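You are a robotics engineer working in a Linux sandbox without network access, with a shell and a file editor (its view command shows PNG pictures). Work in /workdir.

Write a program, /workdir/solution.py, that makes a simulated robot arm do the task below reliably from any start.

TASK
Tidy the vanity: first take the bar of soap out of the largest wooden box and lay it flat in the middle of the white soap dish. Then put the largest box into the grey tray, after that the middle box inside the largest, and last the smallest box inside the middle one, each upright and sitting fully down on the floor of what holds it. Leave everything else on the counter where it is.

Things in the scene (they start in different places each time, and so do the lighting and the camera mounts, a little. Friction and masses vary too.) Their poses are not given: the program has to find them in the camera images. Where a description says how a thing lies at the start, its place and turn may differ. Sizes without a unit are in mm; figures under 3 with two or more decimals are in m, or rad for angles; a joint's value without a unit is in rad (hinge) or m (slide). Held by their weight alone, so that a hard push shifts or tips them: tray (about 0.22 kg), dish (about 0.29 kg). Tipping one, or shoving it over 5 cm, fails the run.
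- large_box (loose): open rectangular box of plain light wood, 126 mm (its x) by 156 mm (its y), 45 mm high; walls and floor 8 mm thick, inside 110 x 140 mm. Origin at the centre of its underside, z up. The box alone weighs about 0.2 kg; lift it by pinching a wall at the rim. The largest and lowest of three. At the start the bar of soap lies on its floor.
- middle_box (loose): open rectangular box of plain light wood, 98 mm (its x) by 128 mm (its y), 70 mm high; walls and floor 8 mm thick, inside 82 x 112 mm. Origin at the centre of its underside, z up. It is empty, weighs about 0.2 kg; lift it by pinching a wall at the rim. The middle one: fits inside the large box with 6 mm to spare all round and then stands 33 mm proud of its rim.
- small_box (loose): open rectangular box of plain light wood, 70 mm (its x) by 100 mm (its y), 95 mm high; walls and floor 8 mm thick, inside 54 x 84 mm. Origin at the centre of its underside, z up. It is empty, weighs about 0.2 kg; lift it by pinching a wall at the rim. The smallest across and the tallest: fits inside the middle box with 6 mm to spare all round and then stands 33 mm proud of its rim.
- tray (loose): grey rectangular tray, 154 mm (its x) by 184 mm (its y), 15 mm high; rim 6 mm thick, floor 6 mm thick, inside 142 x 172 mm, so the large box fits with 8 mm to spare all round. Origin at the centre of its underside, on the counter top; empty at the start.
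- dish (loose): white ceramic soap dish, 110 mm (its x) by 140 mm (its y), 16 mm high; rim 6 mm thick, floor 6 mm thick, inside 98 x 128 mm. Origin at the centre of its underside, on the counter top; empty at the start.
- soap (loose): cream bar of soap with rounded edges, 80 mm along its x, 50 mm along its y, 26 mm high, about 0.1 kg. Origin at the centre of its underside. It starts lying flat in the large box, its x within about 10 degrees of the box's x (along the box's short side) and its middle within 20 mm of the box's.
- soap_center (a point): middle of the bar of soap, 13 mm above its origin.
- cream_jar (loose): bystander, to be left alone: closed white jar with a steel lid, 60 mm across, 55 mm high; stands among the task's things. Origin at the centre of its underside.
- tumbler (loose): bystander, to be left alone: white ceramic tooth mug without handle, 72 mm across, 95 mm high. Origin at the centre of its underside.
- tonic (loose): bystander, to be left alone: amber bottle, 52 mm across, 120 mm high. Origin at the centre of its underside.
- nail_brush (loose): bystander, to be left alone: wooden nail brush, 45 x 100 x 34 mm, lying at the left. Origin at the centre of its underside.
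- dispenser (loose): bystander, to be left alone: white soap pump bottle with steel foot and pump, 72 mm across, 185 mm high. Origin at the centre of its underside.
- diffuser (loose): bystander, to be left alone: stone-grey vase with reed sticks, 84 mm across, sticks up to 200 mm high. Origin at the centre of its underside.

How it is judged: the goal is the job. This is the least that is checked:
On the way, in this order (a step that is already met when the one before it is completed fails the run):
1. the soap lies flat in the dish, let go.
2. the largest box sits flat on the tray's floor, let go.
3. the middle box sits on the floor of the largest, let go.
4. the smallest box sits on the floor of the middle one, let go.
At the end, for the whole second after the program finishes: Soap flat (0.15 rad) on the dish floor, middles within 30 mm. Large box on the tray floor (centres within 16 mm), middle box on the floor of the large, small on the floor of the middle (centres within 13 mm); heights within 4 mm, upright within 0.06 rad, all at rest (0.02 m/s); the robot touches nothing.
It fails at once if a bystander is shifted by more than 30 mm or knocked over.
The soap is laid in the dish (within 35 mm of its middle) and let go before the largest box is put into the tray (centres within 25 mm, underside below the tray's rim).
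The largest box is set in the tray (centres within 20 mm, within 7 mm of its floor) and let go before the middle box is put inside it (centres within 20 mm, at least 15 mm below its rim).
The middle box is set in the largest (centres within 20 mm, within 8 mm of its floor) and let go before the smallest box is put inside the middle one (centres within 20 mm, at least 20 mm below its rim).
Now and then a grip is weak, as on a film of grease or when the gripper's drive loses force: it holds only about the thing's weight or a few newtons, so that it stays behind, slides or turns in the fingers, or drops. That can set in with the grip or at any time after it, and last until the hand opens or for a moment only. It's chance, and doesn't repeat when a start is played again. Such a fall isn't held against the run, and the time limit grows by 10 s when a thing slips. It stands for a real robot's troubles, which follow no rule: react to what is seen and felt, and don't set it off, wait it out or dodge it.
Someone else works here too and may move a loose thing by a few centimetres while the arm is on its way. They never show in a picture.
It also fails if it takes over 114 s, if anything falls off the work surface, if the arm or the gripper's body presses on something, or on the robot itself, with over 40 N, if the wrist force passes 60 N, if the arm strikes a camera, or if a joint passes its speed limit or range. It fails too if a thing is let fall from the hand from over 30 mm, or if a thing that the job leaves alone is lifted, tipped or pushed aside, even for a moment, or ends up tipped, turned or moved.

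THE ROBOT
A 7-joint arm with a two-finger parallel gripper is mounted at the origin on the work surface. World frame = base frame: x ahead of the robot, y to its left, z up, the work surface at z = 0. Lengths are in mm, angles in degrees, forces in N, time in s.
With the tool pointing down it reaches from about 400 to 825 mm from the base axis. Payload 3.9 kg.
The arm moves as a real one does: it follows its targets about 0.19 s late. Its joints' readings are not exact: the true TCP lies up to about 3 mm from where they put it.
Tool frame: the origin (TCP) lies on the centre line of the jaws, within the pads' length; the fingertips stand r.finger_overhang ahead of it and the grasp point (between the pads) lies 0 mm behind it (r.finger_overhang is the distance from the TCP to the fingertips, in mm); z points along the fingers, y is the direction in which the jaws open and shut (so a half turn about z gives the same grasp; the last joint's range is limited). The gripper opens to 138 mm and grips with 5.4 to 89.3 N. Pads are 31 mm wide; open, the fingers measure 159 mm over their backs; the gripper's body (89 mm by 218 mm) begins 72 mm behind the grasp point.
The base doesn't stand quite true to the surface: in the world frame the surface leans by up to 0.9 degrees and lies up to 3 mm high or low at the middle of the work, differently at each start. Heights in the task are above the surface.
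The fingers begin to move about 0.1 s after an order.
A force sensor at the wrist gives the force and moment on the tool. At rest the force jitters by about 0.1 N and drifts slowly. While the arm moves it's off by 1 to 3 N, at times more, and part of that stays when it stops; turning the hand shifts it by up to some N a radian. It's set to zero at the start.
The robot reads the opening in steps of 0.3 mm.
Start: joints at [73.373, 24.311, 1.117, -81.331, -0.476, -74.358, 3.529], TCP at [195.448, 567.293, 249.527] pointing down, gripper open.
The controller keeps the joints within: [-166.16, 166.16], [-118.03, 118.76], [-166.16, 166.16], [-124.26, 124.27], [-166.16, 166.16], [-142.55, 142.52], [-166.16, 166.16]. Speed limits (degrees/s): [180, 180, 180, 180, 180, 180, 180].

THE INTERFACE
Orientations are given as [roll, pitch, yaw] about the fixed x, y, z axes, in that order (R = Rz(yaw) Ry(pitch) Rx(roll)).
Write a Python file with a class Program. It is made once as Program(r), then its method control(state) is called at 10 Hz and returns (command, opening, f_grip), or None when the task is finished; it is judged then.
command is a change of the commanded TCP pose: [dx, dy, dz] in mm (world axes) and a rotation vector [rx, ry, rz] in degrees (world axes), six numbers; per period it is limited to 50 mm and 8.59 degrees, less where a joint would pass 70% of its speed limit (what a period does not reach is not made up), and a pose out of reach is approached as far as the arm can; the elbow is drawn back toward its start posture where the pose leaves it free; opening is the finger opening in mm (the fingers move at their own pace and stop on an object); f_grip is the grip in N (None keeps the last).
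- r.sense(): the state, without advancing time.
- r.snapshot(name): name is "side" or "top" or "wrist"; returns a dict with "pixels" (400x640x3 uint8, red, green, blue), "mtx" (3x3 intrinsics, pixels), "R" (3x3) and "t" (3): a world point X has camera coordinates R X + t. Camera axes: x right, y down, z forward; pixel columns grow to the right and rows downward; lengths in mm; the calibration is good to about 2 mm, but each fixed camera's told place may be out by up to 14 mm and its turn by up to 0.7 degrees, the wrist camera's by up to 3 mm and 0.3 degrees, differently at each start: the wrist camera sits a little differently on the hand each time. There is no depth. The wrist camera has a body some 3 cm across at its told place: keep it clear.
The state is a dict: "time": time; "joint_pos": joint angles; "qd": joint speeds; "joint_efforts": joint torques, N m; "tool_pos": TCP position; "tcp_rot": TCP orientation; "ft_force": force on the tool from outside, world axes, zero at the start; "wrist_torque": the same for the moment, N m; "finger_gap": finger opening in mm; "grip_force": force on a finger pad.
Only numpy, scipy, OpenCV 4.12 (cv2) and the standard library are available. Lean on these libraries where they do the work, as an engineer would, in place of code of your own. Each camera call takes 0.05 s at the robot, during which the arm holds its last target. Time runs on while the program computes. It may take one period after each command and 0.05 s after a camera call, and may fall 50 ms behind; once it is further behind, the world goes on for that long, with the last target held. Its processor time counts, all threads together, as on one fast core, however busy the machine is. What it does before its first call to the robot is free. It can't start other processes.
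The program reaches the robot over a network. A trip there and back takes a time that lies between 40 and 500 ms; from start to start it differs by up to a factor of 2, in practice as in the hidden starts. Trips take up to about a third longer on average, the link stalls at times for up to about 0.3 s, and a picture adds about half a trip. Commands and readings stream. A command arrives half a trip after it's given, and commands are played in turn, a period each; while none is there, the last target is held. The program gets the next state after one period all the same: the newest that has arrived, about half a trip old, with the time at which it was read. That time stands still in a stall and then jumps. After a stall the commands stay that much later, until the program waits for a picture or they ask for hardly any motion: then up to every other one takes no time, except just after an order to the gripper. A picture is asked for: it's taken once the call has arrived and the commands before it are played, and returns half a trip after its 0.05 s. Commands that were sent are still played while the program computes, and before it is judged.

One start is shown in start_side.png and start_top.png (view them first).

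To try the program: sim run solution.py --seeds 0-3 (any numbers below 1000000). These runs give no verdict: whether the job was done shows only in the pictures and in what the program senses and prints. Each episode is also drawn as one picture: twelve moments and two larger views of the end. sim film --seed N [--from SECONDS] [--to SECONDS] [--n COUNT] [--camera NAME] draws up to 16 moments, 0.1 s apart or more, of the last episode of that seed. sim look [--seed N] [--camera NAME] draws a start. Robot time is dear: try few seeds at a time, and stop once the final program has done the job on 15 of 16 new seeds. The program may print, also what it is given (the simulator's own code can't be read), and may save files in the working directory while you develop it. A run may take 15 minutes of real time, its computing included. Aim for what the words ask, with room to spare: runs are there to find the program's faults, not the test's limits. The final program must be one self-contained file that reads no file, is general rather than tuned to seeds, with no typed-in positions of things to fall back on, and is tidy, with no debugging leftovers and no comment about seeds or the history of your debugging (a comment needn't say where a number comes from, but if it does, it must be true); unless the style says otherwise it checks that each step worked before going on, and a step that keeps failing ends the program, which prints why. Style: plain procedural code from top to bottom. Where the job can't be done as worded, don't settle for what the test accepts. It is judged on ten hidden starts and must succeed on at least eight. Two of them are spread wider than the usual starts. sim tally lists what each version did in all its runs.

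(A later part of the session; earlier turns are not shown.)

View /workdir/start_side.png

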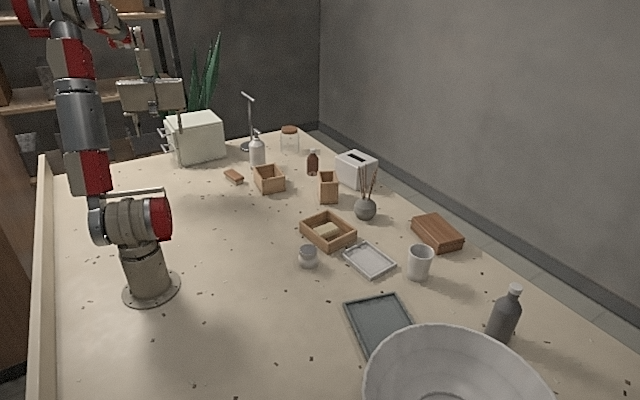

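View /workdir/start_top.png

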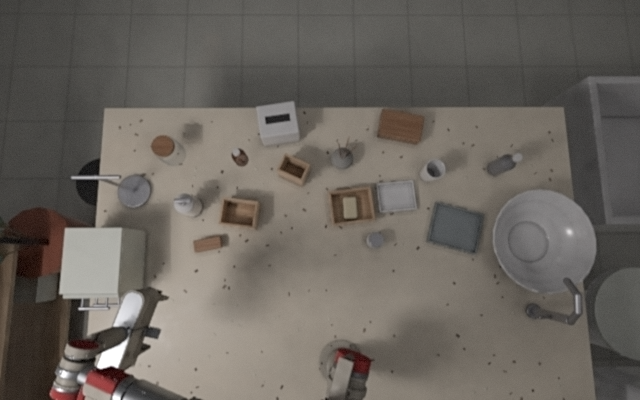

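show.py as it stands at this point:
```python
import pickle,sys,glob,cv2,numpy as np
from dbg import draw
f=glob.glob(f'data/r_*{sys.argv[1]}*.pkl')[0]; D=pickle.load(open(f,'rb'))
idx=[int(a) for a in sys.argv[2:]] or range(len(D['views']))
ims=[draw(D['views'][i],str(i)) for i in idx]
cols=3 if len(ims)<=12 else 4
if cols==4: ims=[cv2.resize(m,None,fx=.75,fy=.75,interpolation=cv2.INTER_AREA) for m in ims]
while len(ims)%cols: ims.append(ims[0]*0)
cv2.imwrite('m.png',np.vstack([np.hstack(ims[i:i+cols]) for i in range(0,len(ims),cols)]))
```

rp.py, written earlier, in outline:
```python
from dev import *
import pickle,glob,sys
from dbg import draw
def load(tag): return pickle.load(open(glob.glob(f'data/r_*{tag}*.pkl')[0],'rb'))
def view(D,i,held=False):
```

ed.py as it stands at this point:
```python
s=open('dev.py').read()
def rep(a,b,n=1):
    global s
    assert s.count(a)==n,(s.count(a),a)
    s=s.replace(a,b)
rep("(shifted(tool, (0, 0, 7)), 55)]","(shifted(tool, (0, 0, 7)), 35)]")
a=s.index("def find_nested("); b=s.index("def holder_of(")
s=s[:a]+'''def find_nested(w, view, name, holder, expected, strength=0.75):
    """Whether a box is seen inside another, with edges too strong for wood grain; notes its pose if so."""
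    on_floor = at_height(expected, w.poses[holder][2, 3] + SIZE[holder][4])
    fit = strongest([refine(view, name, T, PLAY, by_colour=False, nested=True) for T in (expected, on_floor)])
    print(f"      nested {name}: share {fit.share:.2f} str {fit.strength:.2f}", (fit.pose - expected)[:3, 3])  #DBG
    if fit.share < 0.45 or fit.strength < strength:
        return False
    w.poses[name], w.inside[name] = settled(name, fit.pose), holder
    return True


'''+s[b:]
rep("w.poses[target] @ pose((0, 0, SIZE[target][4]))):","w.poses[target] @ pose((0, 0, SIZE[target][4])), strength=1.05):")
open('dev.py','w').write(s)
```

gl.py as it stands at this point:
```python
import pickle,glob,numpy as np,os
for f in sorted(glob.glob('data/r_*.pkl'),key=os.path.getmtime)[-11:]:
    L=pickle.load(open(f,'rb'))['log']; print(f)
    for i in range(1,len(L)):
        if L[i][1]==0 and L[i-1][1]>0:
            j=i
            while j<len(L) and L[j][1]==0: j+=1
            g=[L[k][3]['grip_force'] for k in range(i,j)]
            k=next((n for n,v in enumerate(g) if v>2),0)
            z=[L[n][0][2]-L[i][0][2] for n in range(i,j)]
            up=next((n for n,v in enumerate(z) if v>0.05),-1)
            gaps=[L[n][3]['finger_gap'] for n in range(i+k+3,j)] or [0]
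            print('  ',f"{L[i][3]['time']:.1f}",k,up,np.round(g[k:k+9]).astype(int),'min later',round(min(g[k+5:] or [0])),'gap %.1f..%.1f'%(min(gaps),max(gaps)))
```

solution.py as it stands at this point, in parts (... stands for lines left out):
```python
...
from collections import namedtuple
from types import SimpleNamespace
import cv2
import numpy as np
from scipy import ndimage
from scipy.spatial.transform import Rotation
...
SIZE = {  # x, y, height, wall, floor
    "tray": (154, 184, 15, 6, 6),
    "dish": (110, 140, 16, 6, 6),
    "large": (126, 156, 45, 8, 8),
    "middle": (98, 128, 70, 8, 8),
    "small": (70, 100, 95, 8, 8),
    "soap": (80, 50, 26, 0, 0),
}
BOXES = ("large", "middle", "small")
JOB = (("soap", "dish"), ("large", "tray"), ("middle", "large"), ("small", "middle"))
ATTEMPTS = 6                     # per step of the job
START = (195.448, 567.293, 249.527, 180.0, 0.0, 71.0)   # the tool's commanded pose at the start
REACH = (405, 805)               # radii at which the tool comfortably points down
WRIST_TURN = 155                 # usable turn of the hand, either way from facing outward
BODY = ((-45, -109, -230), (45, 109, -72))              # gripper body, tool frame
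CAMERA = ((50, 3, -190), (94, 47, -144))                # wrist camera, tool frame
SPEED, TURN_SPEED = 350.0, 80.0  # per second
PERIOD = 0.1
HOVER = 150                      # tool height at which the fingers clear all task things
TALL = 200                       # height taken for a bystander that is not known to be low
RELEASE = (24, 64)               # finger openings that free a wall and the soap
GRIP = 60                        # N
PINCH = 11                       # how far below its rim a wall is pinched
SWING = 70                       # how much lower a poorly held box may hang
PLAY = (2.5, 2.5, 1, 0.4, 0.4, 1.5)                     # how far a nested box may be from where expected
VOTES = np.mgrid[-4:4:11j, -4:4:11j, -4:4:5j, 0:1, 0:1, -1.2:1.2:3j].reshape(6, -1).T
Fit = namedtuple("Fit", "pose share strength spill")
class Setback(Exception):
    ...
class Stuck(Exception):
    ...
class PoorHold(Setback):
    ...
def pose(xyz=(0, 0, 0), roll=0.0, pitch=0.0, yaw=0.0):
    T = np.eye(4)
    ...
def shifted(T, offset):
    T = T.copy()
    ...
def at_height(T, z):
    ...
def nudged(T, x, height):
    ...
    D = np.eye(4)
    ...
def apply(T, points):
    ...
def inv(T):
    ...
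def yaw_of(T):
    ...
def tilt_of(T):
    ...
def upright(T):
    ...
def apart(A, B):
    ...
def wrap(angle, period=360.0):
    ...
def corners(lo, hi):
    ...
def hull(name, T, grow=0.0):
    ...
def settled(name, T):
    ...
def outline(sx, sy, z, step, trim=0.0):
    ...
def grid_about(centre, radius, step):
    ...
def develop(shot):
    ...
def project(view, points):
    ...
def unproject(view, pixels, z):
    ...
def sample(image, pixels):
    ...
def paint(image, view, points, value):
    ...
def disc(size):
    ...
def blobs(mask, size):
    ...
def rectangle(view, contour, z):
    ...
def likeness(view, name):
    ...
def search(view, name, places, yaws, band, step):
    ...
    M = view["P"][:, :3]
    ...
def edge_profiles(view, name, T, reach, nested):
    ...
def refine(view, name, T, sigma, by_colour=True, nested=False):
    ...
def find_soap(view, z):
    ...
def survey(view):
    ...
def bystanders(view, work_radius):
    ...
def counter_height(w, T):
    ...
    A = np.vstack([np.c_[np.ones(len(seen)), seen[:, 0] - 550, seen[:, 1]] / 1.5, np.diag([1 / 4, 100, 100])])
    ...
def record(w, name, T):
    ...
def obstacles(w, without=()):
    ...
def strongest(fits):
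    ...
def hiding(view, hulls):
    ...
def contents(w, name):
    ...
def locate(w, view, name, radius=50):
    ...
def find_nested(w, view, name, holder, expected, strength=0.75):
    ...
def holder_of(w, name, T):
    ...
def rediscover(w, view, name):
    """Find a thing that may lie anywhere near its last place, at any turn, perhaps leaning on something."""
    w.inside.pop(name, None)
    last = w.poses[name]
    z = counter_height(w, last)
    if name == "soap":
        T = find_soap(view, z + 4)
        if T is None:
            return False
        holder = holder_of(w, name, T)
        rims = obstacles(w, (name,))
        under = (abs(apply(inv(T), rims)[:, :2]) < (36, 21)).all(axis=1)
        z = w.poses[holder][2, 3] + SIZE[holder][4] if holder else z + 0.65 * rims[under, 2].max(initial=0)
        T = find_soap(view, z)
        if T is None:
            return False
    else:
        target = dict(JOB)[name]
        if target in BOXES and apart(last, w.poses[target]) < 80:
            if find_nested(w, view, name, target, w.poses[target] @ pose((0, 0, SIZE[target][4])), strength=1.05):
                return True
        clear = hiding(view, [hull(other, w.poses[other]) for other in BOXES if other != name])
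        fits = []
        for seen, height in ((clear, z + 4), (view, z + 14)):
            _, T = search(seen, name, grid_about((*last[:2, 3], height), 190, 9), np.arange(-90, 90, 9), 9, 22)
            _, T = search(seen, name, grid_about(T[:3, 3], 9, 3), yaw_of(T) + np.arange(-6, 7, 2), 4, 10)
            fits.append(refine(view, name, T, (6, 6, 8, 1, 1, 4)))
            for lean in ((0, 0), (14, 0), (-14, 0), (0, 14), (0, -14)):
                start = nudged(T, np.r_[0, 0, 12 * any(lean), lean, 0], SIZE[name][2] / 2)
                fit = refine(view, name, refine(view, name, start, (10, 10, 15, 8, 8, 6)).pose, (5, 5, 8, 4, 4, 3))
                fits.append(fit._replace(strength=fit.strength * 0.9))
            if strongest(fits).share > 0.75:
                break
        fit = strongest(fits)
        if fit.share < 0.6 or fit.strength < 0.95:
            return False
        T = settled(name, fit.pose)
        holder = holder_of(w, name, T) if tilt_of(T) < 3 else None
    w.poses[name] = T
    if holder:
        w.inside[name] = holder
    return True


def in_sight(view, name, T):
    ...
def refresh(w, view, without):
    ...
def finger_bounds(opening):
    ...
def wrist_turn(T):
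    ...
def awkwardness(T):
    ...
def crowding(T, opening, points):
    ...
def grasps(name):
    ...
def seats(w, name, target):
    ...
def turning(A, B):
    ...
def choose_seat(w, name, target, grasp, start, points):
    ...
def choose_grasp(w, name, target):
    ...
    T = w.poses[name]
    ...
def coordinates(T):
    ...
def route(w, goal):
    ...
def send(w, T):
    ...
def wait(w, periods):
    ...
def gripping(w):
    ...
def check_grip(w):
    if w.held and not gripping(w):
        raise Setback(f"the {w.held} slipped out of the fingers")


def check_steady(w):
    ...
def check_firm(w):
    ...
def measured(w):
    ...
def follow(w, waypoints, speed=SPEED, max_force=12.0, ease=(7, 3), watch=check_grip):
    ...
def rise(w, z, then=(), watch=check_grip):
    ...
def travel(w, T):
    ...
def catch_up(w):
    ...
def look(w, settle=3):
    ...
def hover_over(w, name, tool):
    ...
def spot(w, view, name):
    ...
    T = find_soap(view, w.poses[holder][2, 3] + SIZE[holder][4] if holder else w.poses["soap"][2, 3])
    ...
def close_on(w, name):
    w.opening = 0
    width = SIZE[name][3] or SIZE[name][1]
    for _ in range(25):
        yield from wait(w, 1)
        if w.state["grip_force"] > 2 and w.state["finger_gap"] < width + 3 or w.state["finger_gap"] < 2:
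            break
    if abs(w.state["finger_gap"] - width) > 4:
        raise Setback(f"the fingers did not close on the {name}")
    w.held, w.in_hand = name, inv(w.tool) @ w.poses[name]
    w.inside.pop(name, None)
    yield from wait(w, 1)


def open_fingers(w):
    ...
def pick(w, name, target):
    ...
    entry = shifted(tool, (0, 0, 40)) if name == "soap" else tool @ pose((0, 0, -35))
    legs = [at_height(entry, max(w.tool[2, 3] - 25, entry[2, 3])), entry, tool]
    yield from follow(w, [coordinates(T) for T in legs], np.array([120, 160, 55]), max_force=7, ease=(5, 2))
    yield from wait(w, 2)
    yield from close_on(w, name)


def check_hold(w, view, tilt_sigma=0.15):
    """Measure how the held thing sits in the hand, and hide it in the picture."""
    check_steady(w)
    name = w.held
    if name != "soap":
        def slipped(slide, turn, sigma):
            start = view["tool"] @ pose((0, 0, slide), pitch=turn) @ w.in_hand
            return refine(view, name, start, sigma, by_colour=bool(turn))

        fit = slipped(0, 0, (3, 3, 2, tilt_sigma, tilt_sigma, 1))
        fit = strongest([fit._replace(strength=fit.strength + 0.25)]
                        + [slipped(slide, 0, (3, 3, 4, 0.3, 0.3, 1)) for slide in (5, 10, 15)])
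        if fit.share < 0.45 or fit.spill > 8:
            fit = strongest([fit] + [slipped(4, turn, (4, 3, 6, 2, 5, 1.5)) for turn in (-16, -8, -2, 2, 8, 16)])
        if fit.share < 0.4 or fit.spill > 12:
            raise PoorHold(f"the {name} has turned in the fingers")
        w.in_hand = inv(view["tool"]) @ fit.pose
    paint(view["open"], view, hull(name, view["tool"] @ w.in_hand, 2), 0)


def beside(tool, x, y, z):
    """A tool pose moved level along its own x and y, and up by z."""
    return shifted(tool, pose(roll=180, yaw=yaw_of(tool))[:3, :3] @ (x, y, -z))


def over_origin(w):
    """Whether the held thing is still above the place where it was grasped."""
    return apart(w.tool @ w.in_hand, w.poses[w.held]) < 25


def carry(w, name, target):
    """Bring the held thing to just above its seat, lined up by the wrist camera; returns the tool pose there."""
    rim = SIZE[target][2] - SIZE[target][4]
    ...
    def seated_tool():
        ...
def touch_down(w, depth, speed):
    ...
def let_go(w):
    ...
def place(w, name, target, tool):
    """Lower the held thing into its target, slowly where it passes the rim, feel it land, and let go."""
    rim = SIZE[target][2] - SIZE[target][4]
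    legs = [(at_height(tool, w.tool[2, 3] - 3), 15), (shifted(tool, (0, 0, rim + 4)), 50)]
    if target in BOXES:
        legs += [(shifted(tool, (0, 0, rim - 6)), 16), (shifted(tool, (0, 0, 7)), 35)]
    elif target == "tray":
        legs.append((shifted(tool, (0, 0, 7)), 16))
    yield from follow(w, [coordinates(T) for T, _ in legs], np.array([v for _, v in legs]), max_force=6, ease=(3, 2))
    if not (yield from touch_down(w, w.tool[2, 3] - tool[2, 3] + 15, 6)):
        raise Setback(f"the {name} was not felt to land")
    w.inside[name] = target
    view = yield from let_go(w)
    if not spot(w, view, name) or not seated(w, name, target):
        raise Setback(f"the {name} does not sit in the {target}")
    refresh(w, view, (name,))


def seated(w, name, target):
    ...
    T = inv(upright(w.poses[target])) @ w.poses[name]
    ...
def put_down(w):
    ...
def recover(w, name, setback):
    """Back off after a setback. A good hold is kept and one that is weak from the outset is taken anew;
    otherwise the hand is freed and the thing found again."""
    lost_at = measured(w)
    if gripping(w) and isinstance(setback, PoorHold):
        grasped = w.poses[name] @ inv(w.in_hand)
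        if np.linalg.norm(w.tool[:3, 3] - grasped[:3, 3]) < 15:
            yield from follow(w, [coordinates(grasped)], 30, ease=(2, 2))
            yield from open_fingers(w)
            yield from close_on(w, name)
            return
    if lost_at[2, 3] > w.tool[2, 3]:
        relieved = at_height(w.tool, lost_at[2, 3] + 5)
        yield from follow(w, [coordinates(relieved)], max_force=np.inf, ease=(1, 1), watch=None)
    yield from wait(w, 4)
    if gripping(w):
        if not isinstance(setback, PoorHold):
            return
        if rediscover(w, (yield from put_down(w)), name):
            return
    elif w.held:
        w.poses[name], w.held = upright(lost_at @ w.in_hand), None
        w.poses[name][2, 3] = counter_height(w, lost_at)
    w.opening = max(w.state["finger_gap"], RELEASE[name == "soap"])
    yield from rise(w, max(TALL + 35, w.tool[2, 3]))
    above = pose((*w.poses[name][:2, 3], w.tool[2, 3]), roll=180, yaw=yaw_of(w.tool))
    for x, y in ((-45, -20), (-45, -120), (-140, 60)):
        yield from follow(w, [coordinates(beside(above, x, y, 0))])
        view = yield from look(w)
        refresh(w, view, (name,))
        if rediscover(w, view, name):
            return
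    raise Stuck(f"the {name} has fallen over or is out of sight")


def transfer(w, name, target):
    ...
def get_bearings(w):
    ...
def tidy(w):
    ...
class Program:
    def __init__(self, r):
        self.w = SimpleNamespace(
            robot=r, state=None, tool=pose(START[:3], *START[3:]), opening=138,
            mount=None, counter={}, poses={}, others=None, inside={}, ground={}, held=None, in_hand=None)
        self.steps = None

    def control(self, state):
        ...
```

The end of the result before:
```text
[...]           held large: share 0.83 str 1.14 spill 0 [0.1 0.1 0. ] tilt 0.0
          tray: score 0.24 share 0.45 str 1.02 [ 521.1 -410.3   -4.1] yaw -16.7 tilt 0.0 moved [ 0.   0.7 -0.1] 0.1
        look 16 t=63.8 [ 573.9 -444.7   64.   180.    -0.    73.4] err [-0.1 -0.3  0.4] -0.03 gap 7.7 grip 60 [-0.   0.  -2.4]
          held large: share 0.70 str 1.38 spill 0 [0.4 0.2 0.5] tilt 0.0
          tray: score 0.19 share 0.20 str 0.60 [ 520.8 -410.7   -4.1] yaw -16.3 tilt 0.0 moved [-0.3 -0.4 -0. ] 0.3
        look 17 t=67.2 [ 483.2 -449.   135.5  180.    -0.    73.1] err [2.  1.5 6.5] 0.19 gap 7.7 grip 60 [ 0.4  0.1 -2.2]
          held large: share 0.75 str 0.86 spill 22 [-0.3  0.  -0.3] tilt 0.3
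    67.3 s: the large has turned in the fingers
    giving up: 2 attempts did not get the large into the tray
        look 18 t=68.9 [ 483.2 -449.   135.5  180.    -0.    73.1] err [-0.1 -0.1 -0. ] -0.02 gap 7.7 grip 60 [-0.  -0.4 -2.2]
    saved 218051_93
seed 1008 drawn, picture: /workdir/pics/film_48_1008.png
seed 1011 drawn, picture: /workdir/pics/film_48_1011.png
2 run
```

```bash
cd /workdir; python3 show.py 218051 0 9 10 11 13 17; cp m.png m2.png; python3 show.py 218056 11 13 14 15 18 19; python3 -c "
import cv2,numpy as np
cv2.imwrite('m.png',np.vstack([cv2.imread('m2.png'),cv2.imread('m.png')]))"; ls pics | grep _1008
```

View /workdir/m.png

```text
film_46_1008.png
film_48_1008.png
```

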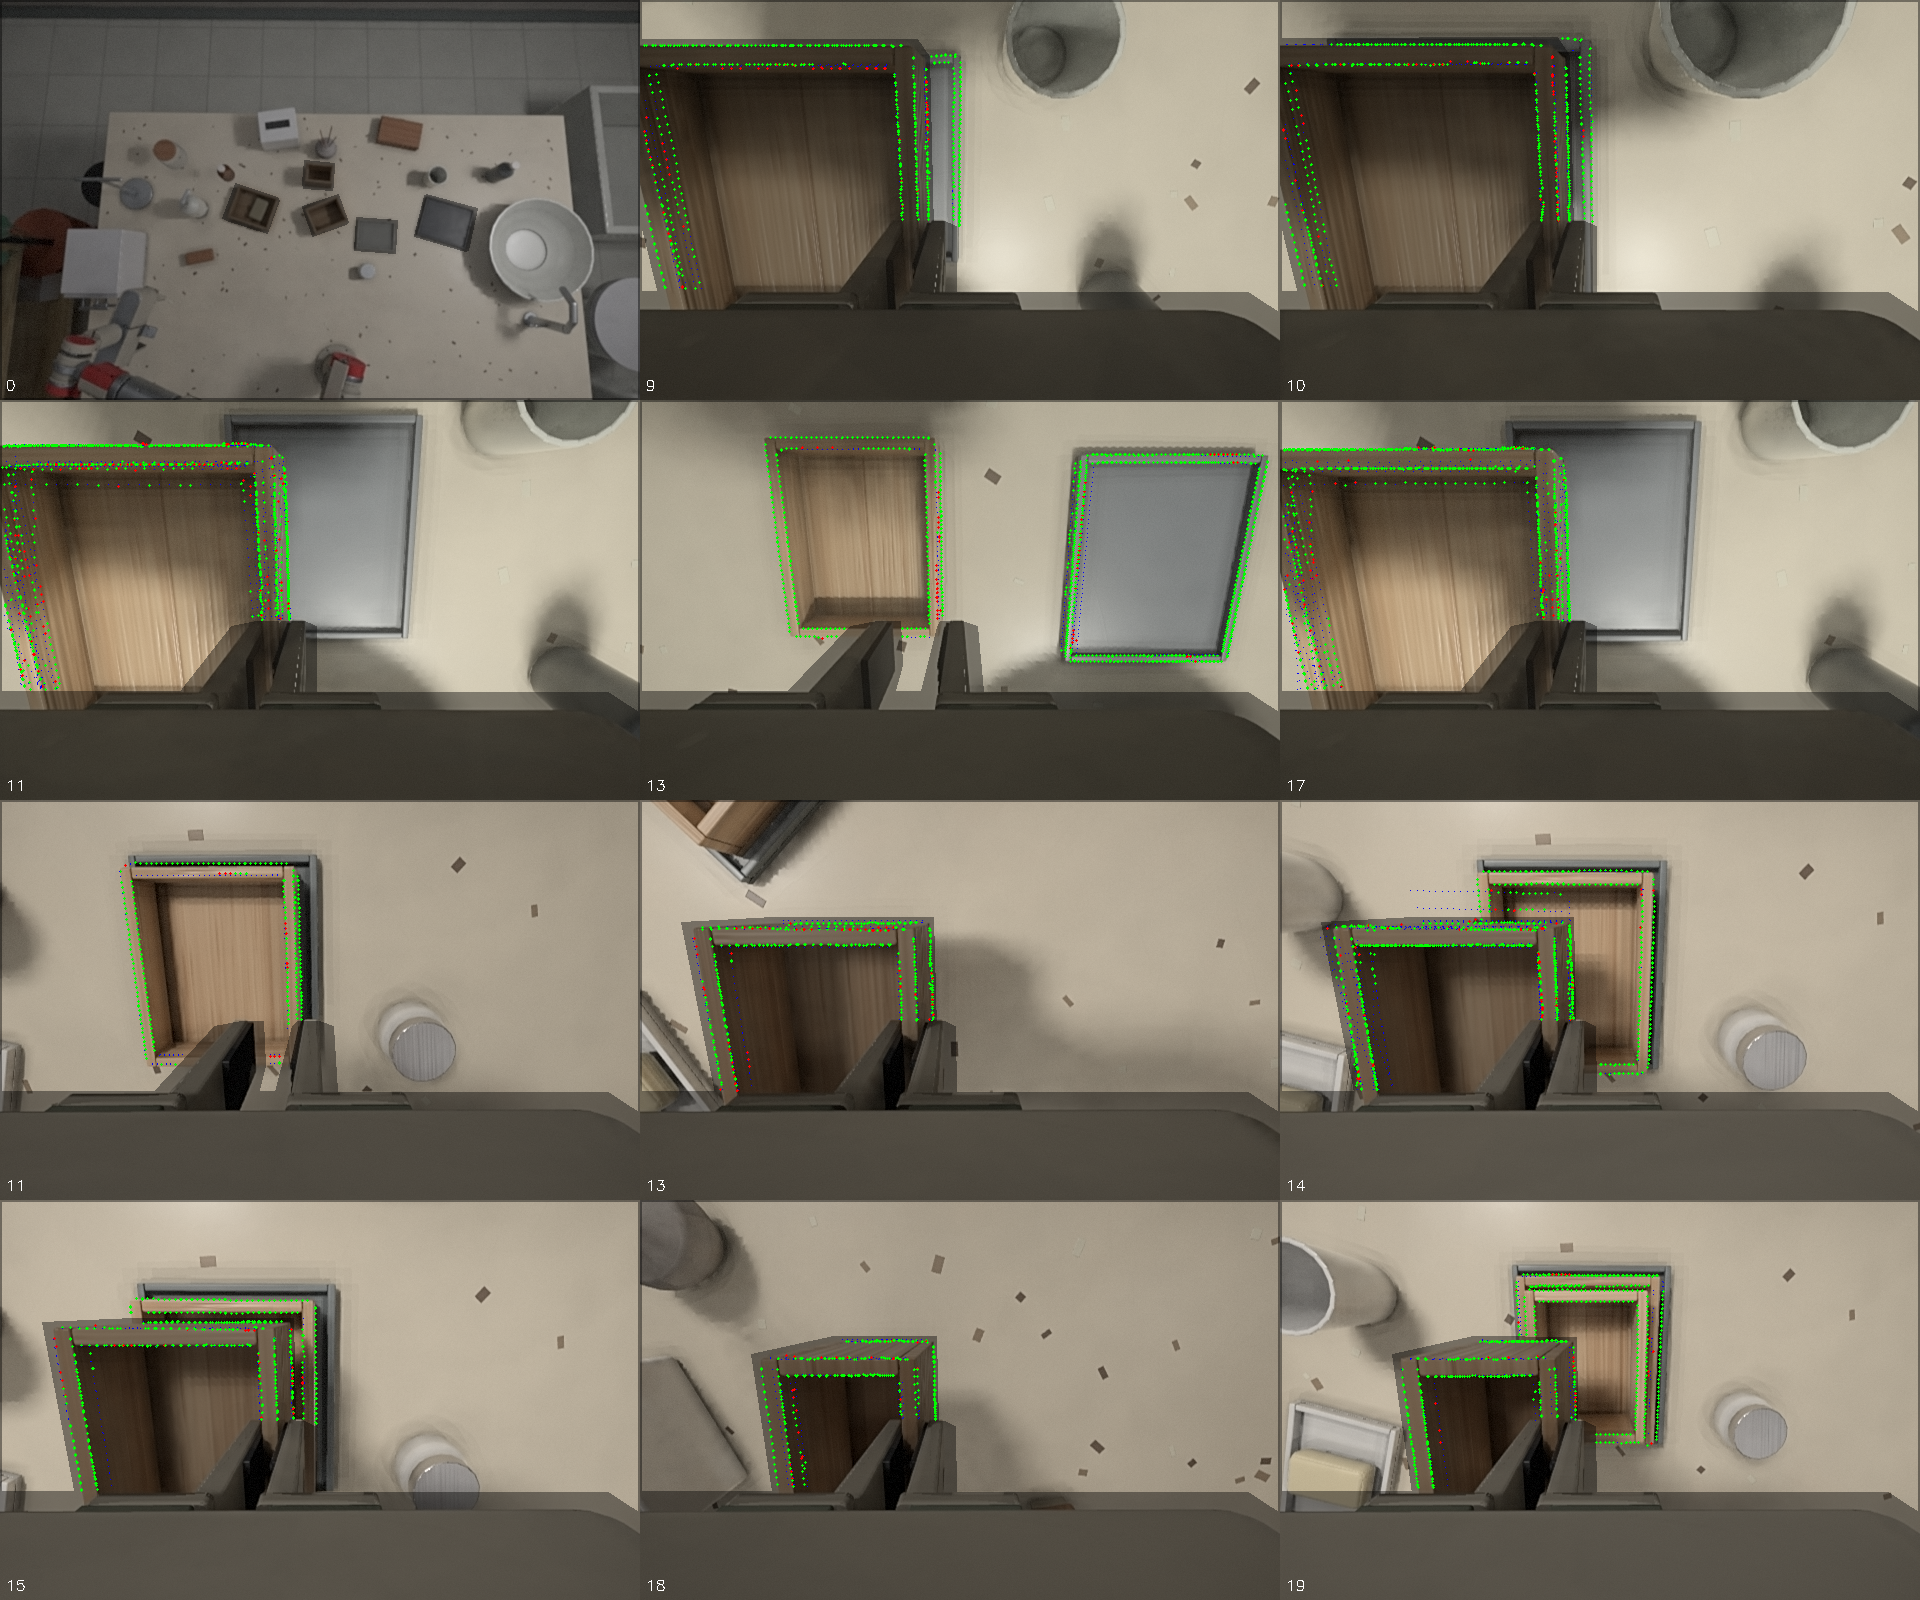

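View /workdir/pics/film_46_1008.png

```bash
cd /workdir; cat > z9.py <<'E'
from rp import *
D=load('218056'); ims=[]
for i in (13,14,15):
    V=D['views'][i]; print(i)
    base=[d for d in V['dbg'] if d[0]=='middle']
    for d in base:
        X=inv(base[0][1])@d[1]; print('   ',X[:3,3],Rotation.from_matrix(X[:3,:3]).as_rotvec(degrees=True))
ih=inv(D['views'][15]['tool'])@[d for d in D['views'][15]['dbg'] if d[0]=='middle'][0][1]
for i in (13,14,15):
    v=view(D,i,True); e=v['tool']@ih; print(i)
    for sl,tu,sg in [(0,0,(3,3,2,.15,.15,1))]+[(s,0,(3,3,4,.3,.3,1)) for s in (5,10,15)]+[(4,t,(4,3,6,2,5,1.5)) for t in (-16,-8,-2,2,8,16)]:
        f=refine(v,'middle',v['tool']@pose((0,0,sl),pitch=tu)@ih,sg,bool(tu)); print('  ',sl,tu,show(f,e),f.spill)
E
python3 z9.py
```

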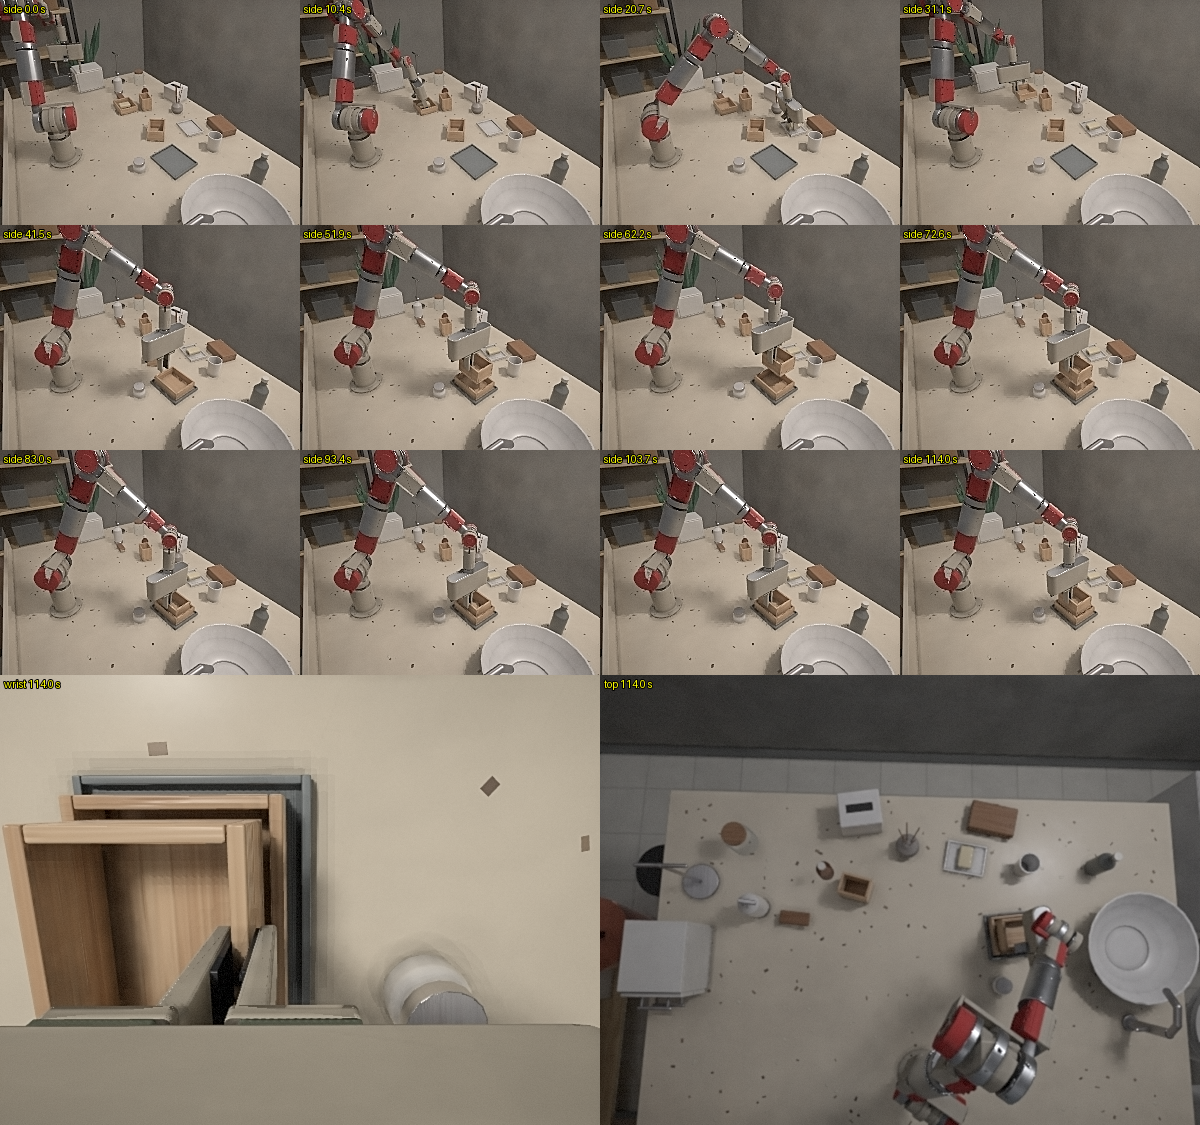

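```text
13
    [0. 0. 0.] [-0.  0. -0.]
    [ 0.5  1.4 -0.8] [0.  0.1 0. ]
    [  2.    1.8 -13.3] [ 0.3  0.2 -0.1]
    [  2.3   1.8 -13.6] [ 0.2  0.2 -0.2]
14
    [-0.  0.  0.] [0. 0. 0.]
    [ 0.2  0.1 -0.3] [ 0.1  0.  -0. ]
    [  1.8   1.6 -13.5] [0.1 0.1 0.1]
    [  1.8   1.6 -13.5] [0.1 0.1 0.1]
    [ 2.5 18.2 -1.1] [15.2 -0.6  0.5]
    [1.9 8.3 0.2] [ 6.6 -1.1  0.4]
    [-0.3  1.7  0.4] [1.3 0.3 0.3]
    [-0.3  1.1  0.2] [0.9 0.3 0.1]
    [ 0.8 -8.1 -0.7] [-6.4 -0.9 -1.1]
    [  0.3 -18.8  -4.9] [-14.   -0.   -0.9]
15
    [0. 0. 0.] [ 0. -0.  0.]
    [-0.1  0.5 -0. ] [-0.   0.1  0.1]
    [  1.7   1.  -13.2] [-0.1  0.1  0.2]
    [  1.5   1.1 -13. ] [-0.1  0.1  0.2]
13
   0 0 0.38 0.66 [ 0.1 -0.2 -0.3] [0.  0.  0.2] 0
   5 0 0.59 0.62 [ 0.4  1.  -0.3] [ 0.   0.  -0.1] 0
   10 0 0.66 0.79 [  1.8   1.3 -13.1] [ 0.2  0.1 -0. ] 0
   15 0 0.65 0.78 [  1.9   1.3 -13.3] [ 0.2  0.1 -0. ] 0
   4 -16 0.41 0.36 [ 2.2 18.2 -0.6] [15.5 -0.2  0.1] 0
   4 -8 0.47 0.49 [-0.3  8.4  0.6] [6.9 0.8 0.3] 0
   4 -2 0.64 0.75 [-0.4  1.1 -0.1] [1.1 0.5 0.3] 0
   4 2 0.65 0.74 [-0.3  0.3 -0.4] [0.4 0.5 0.1] 0
   4 8 0.38 0.46 [ 0.7  0.7 -1.3] [-2.   0.  -0.7] 0
   4 16 0.34 0.05 [ -0.2 -14.6  -5.4] [-15.7   0.   -0.1] 34
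14
   0 0 0.45 0.71 [ 0.  -0.2  0.1] [ 0.  0. -0.] 0
   5 0 0.45 0.77 [ 0.1 -0.  -0. ] [ 0.1  0.  -0. ] 0
   10 0 0.69 0.63 [  1.8   1.3 -13.3] [0.1 0.1 0. ] 0
   15 0 0.68 0.64 [  1.9   1.3 -13.5] [0.1 0.1 0. ] 0
   4 -16 0.47 0.40 [ 2.8 18.5 -1.4] [15.6 -0.5  0.3] 0
   4 -8 0.48 0.53 [0.9 5.2 1.6] [ 4.9 -1.9  2. ] 0
   4 -2 0.54 0.80 [0.4 1.4 0. ] [ 1.2 -0.2  0.2] 0
   4 2 0.59 0.73 [ 0.5  0.7 -0.4] [ 0.3  0.  -0.5] 0
   4 8 0.30 0.14 [ 0.8 -8.3 -1.1] [-6.4 -0.3 -1.2] 11
   4 16 0.39 0.18 [  0.3 -19.1  -5.3] [-14.1  -0.6  -0.9] 15
15
   0 0 0.77 1.03 [ 0.   0.2 -0.1] [0.1 0.  0. ] 0
   5 0 0.79 1.06 [-0.1  0.3 -0. ] [0.3 0.1 0.2] 0
   10 0 0.51 0.73 [  0.5   1.  -11.6] [0.  0.  0.2] 0
   15 0 0.61 0.80 [  1.8   1.1 -13.4] [-0.   0.1  0.1] 0
   4 -16 0.36 0.33 [ 2.7 18.6 -1.1] [15.8 -0.4  0.3] 1
   4 -8 0.48 0.58 [-1.3  4.5  2.5] [4.7 0.1 2.1] 0
   4 -2 0.50 0.58 [-1.1  0.9  1.4] [ 1.9 -0.4  1.4] 0
   4 2 0.47 0.66 [-0.5 -5.6 -0.2] [-2.6 -0.3 -0.3] 0
   4 8 0.43 0.56 [-0.4 -5.9 -0.6] [-4.7 -0.1 -0.8] 2
   4 16 0.41 0.62 [ -0.8 -15.4   1.4] [-15.8  -0.3  -0.5] 13
```

```bash
cd /workdir; sed -i '/^ATTEMPTS = 2  #DBG/d' dev.py; cat > ed.py <<'E'
s=open('dev.py').read()
def rep(a,b,n=1):
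    global s
    assert s.count(a)==n,(s.count(a),a)
    s=s.replace(a,b)
a=s.index("def check_hold("); b=s.index("def beside(")
s=s[:a]+'''def check_hold(w, view, tilt_sigma=0.15):
    """Measure how the held thing sits in the hand, and hide it in the picture.

    Parallel edges and glare can feign a slip, so unless one was felt the picture has to show it clearly."""
    check_steady(w)
    name = w.held
    if name != "soap":
        def slipped(slide, turn, sigma):
            start = view["tool"] @ pose((0, 0, slide), pitch=turn) @ w.in_hand
            return refine(view, name, start, sigma, by_colour=bool(turn))

        kept = slipped(0, 0, (3, 3, 2, tilt_sigma, tilt_sigma, 1))
        fits = [slipped(slide, 0, (3, 3, 4, 0.3, 0.3, 1)) for slide in (5, 10, 15)]
        if kept.share < 0.45 or kept.spill > 8:
            fits += [slipped(4, turn, (4, 3, 6, 2, 5, 1.5)) for turn in (-16, -8, -2, 2, 8, 16)]
        fit = strongest(fits)
        print(f"      held {name}: share {kept.share:.2f} str {kept.strength:.2f} spill {kept.spill}", (inv(view["tool"] @ w.in_hand) @ kept.pose)[:3, 3], f"tilt {tilt_of(kept.pose):.1f} rival {fit.strength:.2f}", w.shaken)  #DBG
        if fit.strength < kept.strength + (0.2 if w.shaken else 0.35):
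            fit = kept
        D = inv(view["tool"] @ w.in_hand) @ fit.pose  #DBG
        if fit is not kept: print(f"      REFIT {name}: share {fit.share:.2f} str {fit.strength:.2f} spill {fit.spill}", D[:3, 3], Rotation.from_matrix(D[:3, :3]).as_rotvec(degrees=True))  #DBG
        if fit.strength < 0.25 or w.shaken and fit.strength < 0.7 and (fit.share < 0.35 or fit.spill > 12):
            raise PoorHold(f"the {name} has turned in the fingers")
        w.in_hand = inv(view["tool"]) @ fit.pose
    paint(view["open"], view, hull(name, view["tool"] @ w.in_hand, 2), 0)


'''+s[b:]
rep('''        raise Setback(f"the {w.held} slipped out of the fingers")
''','''        raise Setback(f"the {w.held} slipped out of the fingers")
    w.shaken |= w.state["grip_force"] < 0.6 * GRIP
''')
rep('''    w.inside.pop(name, None)
    yield from wait(w, 1)
''','''    w.inside.pop(name, None)
    w.shaken = False
    yield from wait(w, 1)
''')
rep('''    lost_at = measured(w)
''','''    lost_at, w.shaken = measured(w), True
''')
rep('''            mount=None, counter={}, poses={}, others=None, inside={}, ground={}, held=None, in_hand=None)
''','''            mount=None,        # the tool's pose in the wrist camera's frame
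            counter={},        # the counter's colour in the wrist camera
            poses={},          # of the task's things
            others=None,       # points (x, y, height) of the bystanders
            inside={},         # what holds each thing
            ground={},         # where things were seen standing on the counter
            held=None, in_hand=None,
            shaken=False)      # whether the grip was weak or knocked since the fingers closed
''')
rep("w.tool[2, 3] - tool[2, 3] + 15, 6)","w.tool[2, 3] - tool[2, 3] + 32, 6)")
rep('''    view = yield from let_go(w)
    if not spot''','''    view = yield from let_go(w)
    floor = w.poses[target][2, 3] + SIZE[target][4]
    if w.poses[name][2, 3] < floor - 6:
        w.poses[name] = at_height(w.poses[name], floor)
    if not spot''')
open('dev.py','w').write(s)
E
python3 ed.py; cat > z10.py <<'E'
from rp import *
import os,io,contextlib,re
rows=[]
for f in sorted(glob.glob('data/r_*.pkl'),key=os.path.getmtime)[-24:]:
    D=pickle.load(open(f,'rb'))
    for i,V in enumerate(D['views']):
        if 'shot' not in V or len(V['dbg'])<4: continue
        n=V['dbg'][0][0]
        if n not in BOXES or any(d[0]!=n for d in V['dbg'][:4]): continue
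        ih=inv(V['tool'])@V['dbg'][0][1]
        if abs(ih[2,3]-(SIZE[n][2]-11))>8: continue
        for sh in (False,True):
            w=SimpleNamespace(held=n,in_hand=ih,shaken=sh,state={'finger_gap':8,'grip_force':60}); o=io.StringIO(); res='ok'
            with contextlib.redirect_stdout(o):
                try: check_hold(w,view(D,i,True))
                except PoorHold: res='POOR'
            t=o.getvalue(); mv=np.linalg.norm((w.in_hand-ih)[:3,3])
            if res!='ok' or mv>3: print(f[7:-4],i,sh,res,round(mv,1),t.strip().replace('\n',' '))
        rows.append([float(x) for x in re.search(r'share (\S+) str (\S+) spill (\S+).*rival (\S+)',t).groups()])
a=np.array(rows); np.set_printoptions(precision=2); print(len(a),np.percentile(a[:,1],[0,2,10,50]),np.percentile(a[:,3]-a[:,1],[50,90,98,100]))
E
python3 z10.py
```

```text
216664_364 10 False ok 11.5 held large: share 0.17 str 0.45 spill 21 [-0.   0.  -0.1] tilt 0.1 rival 1.10 False       REFIT large: share 0.46 str 1.10 spill 26 [ 8.4 -5.1 -6.1] [-7.6 -2.1  0.3]
216664_364 10 True ok 11.5 held large: share 0.17 str 0.45 spill 21 [-0.   0.  -0.1] tilt 0.1 rival 1.10 True       REFIT large: share 0.46 str 1.10 spill 26 [ 8.4 -5.1 -6.1] [-7.6 -2.1  0.3]
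217720_900 16 False ok 13.8 held middle: share 0.44 str 0.32 spill 20 [-2.2  0.3 -4.2] tilt 0.2 rival 0.91 False       REFIT middle: share 0.77 str 0.91 spill 0 [ -4.2   0.8 -13.2] [-0.2 -0.1 -0.1]
217720_900 16 True ok 13.8 held middle: share 0.44 str 0.32 spill 20 [-2.2  0.3 -4.2] tilt 0.2 rival 0.91 True       REFIT middle: share 0.77 str 0.91 spill 0 [ -4.2   0.8 -13.2] [-0.2 -0.1 -0.1]
218051_93 14 True ok 9.9 held large: share 0.49 str 0.79 spill 0 [-0.1  0.  -0.1] tilt 0.1 rival 1.00 True       REFIT large: share 0.75 str 1.00 spill 0 [-1.5  0.9 -9.7] [ 0.  -0.2 -0.1]
198 [0.32 0.54 0.65 1.02] [0.   0.04 0.21 0.65]
```

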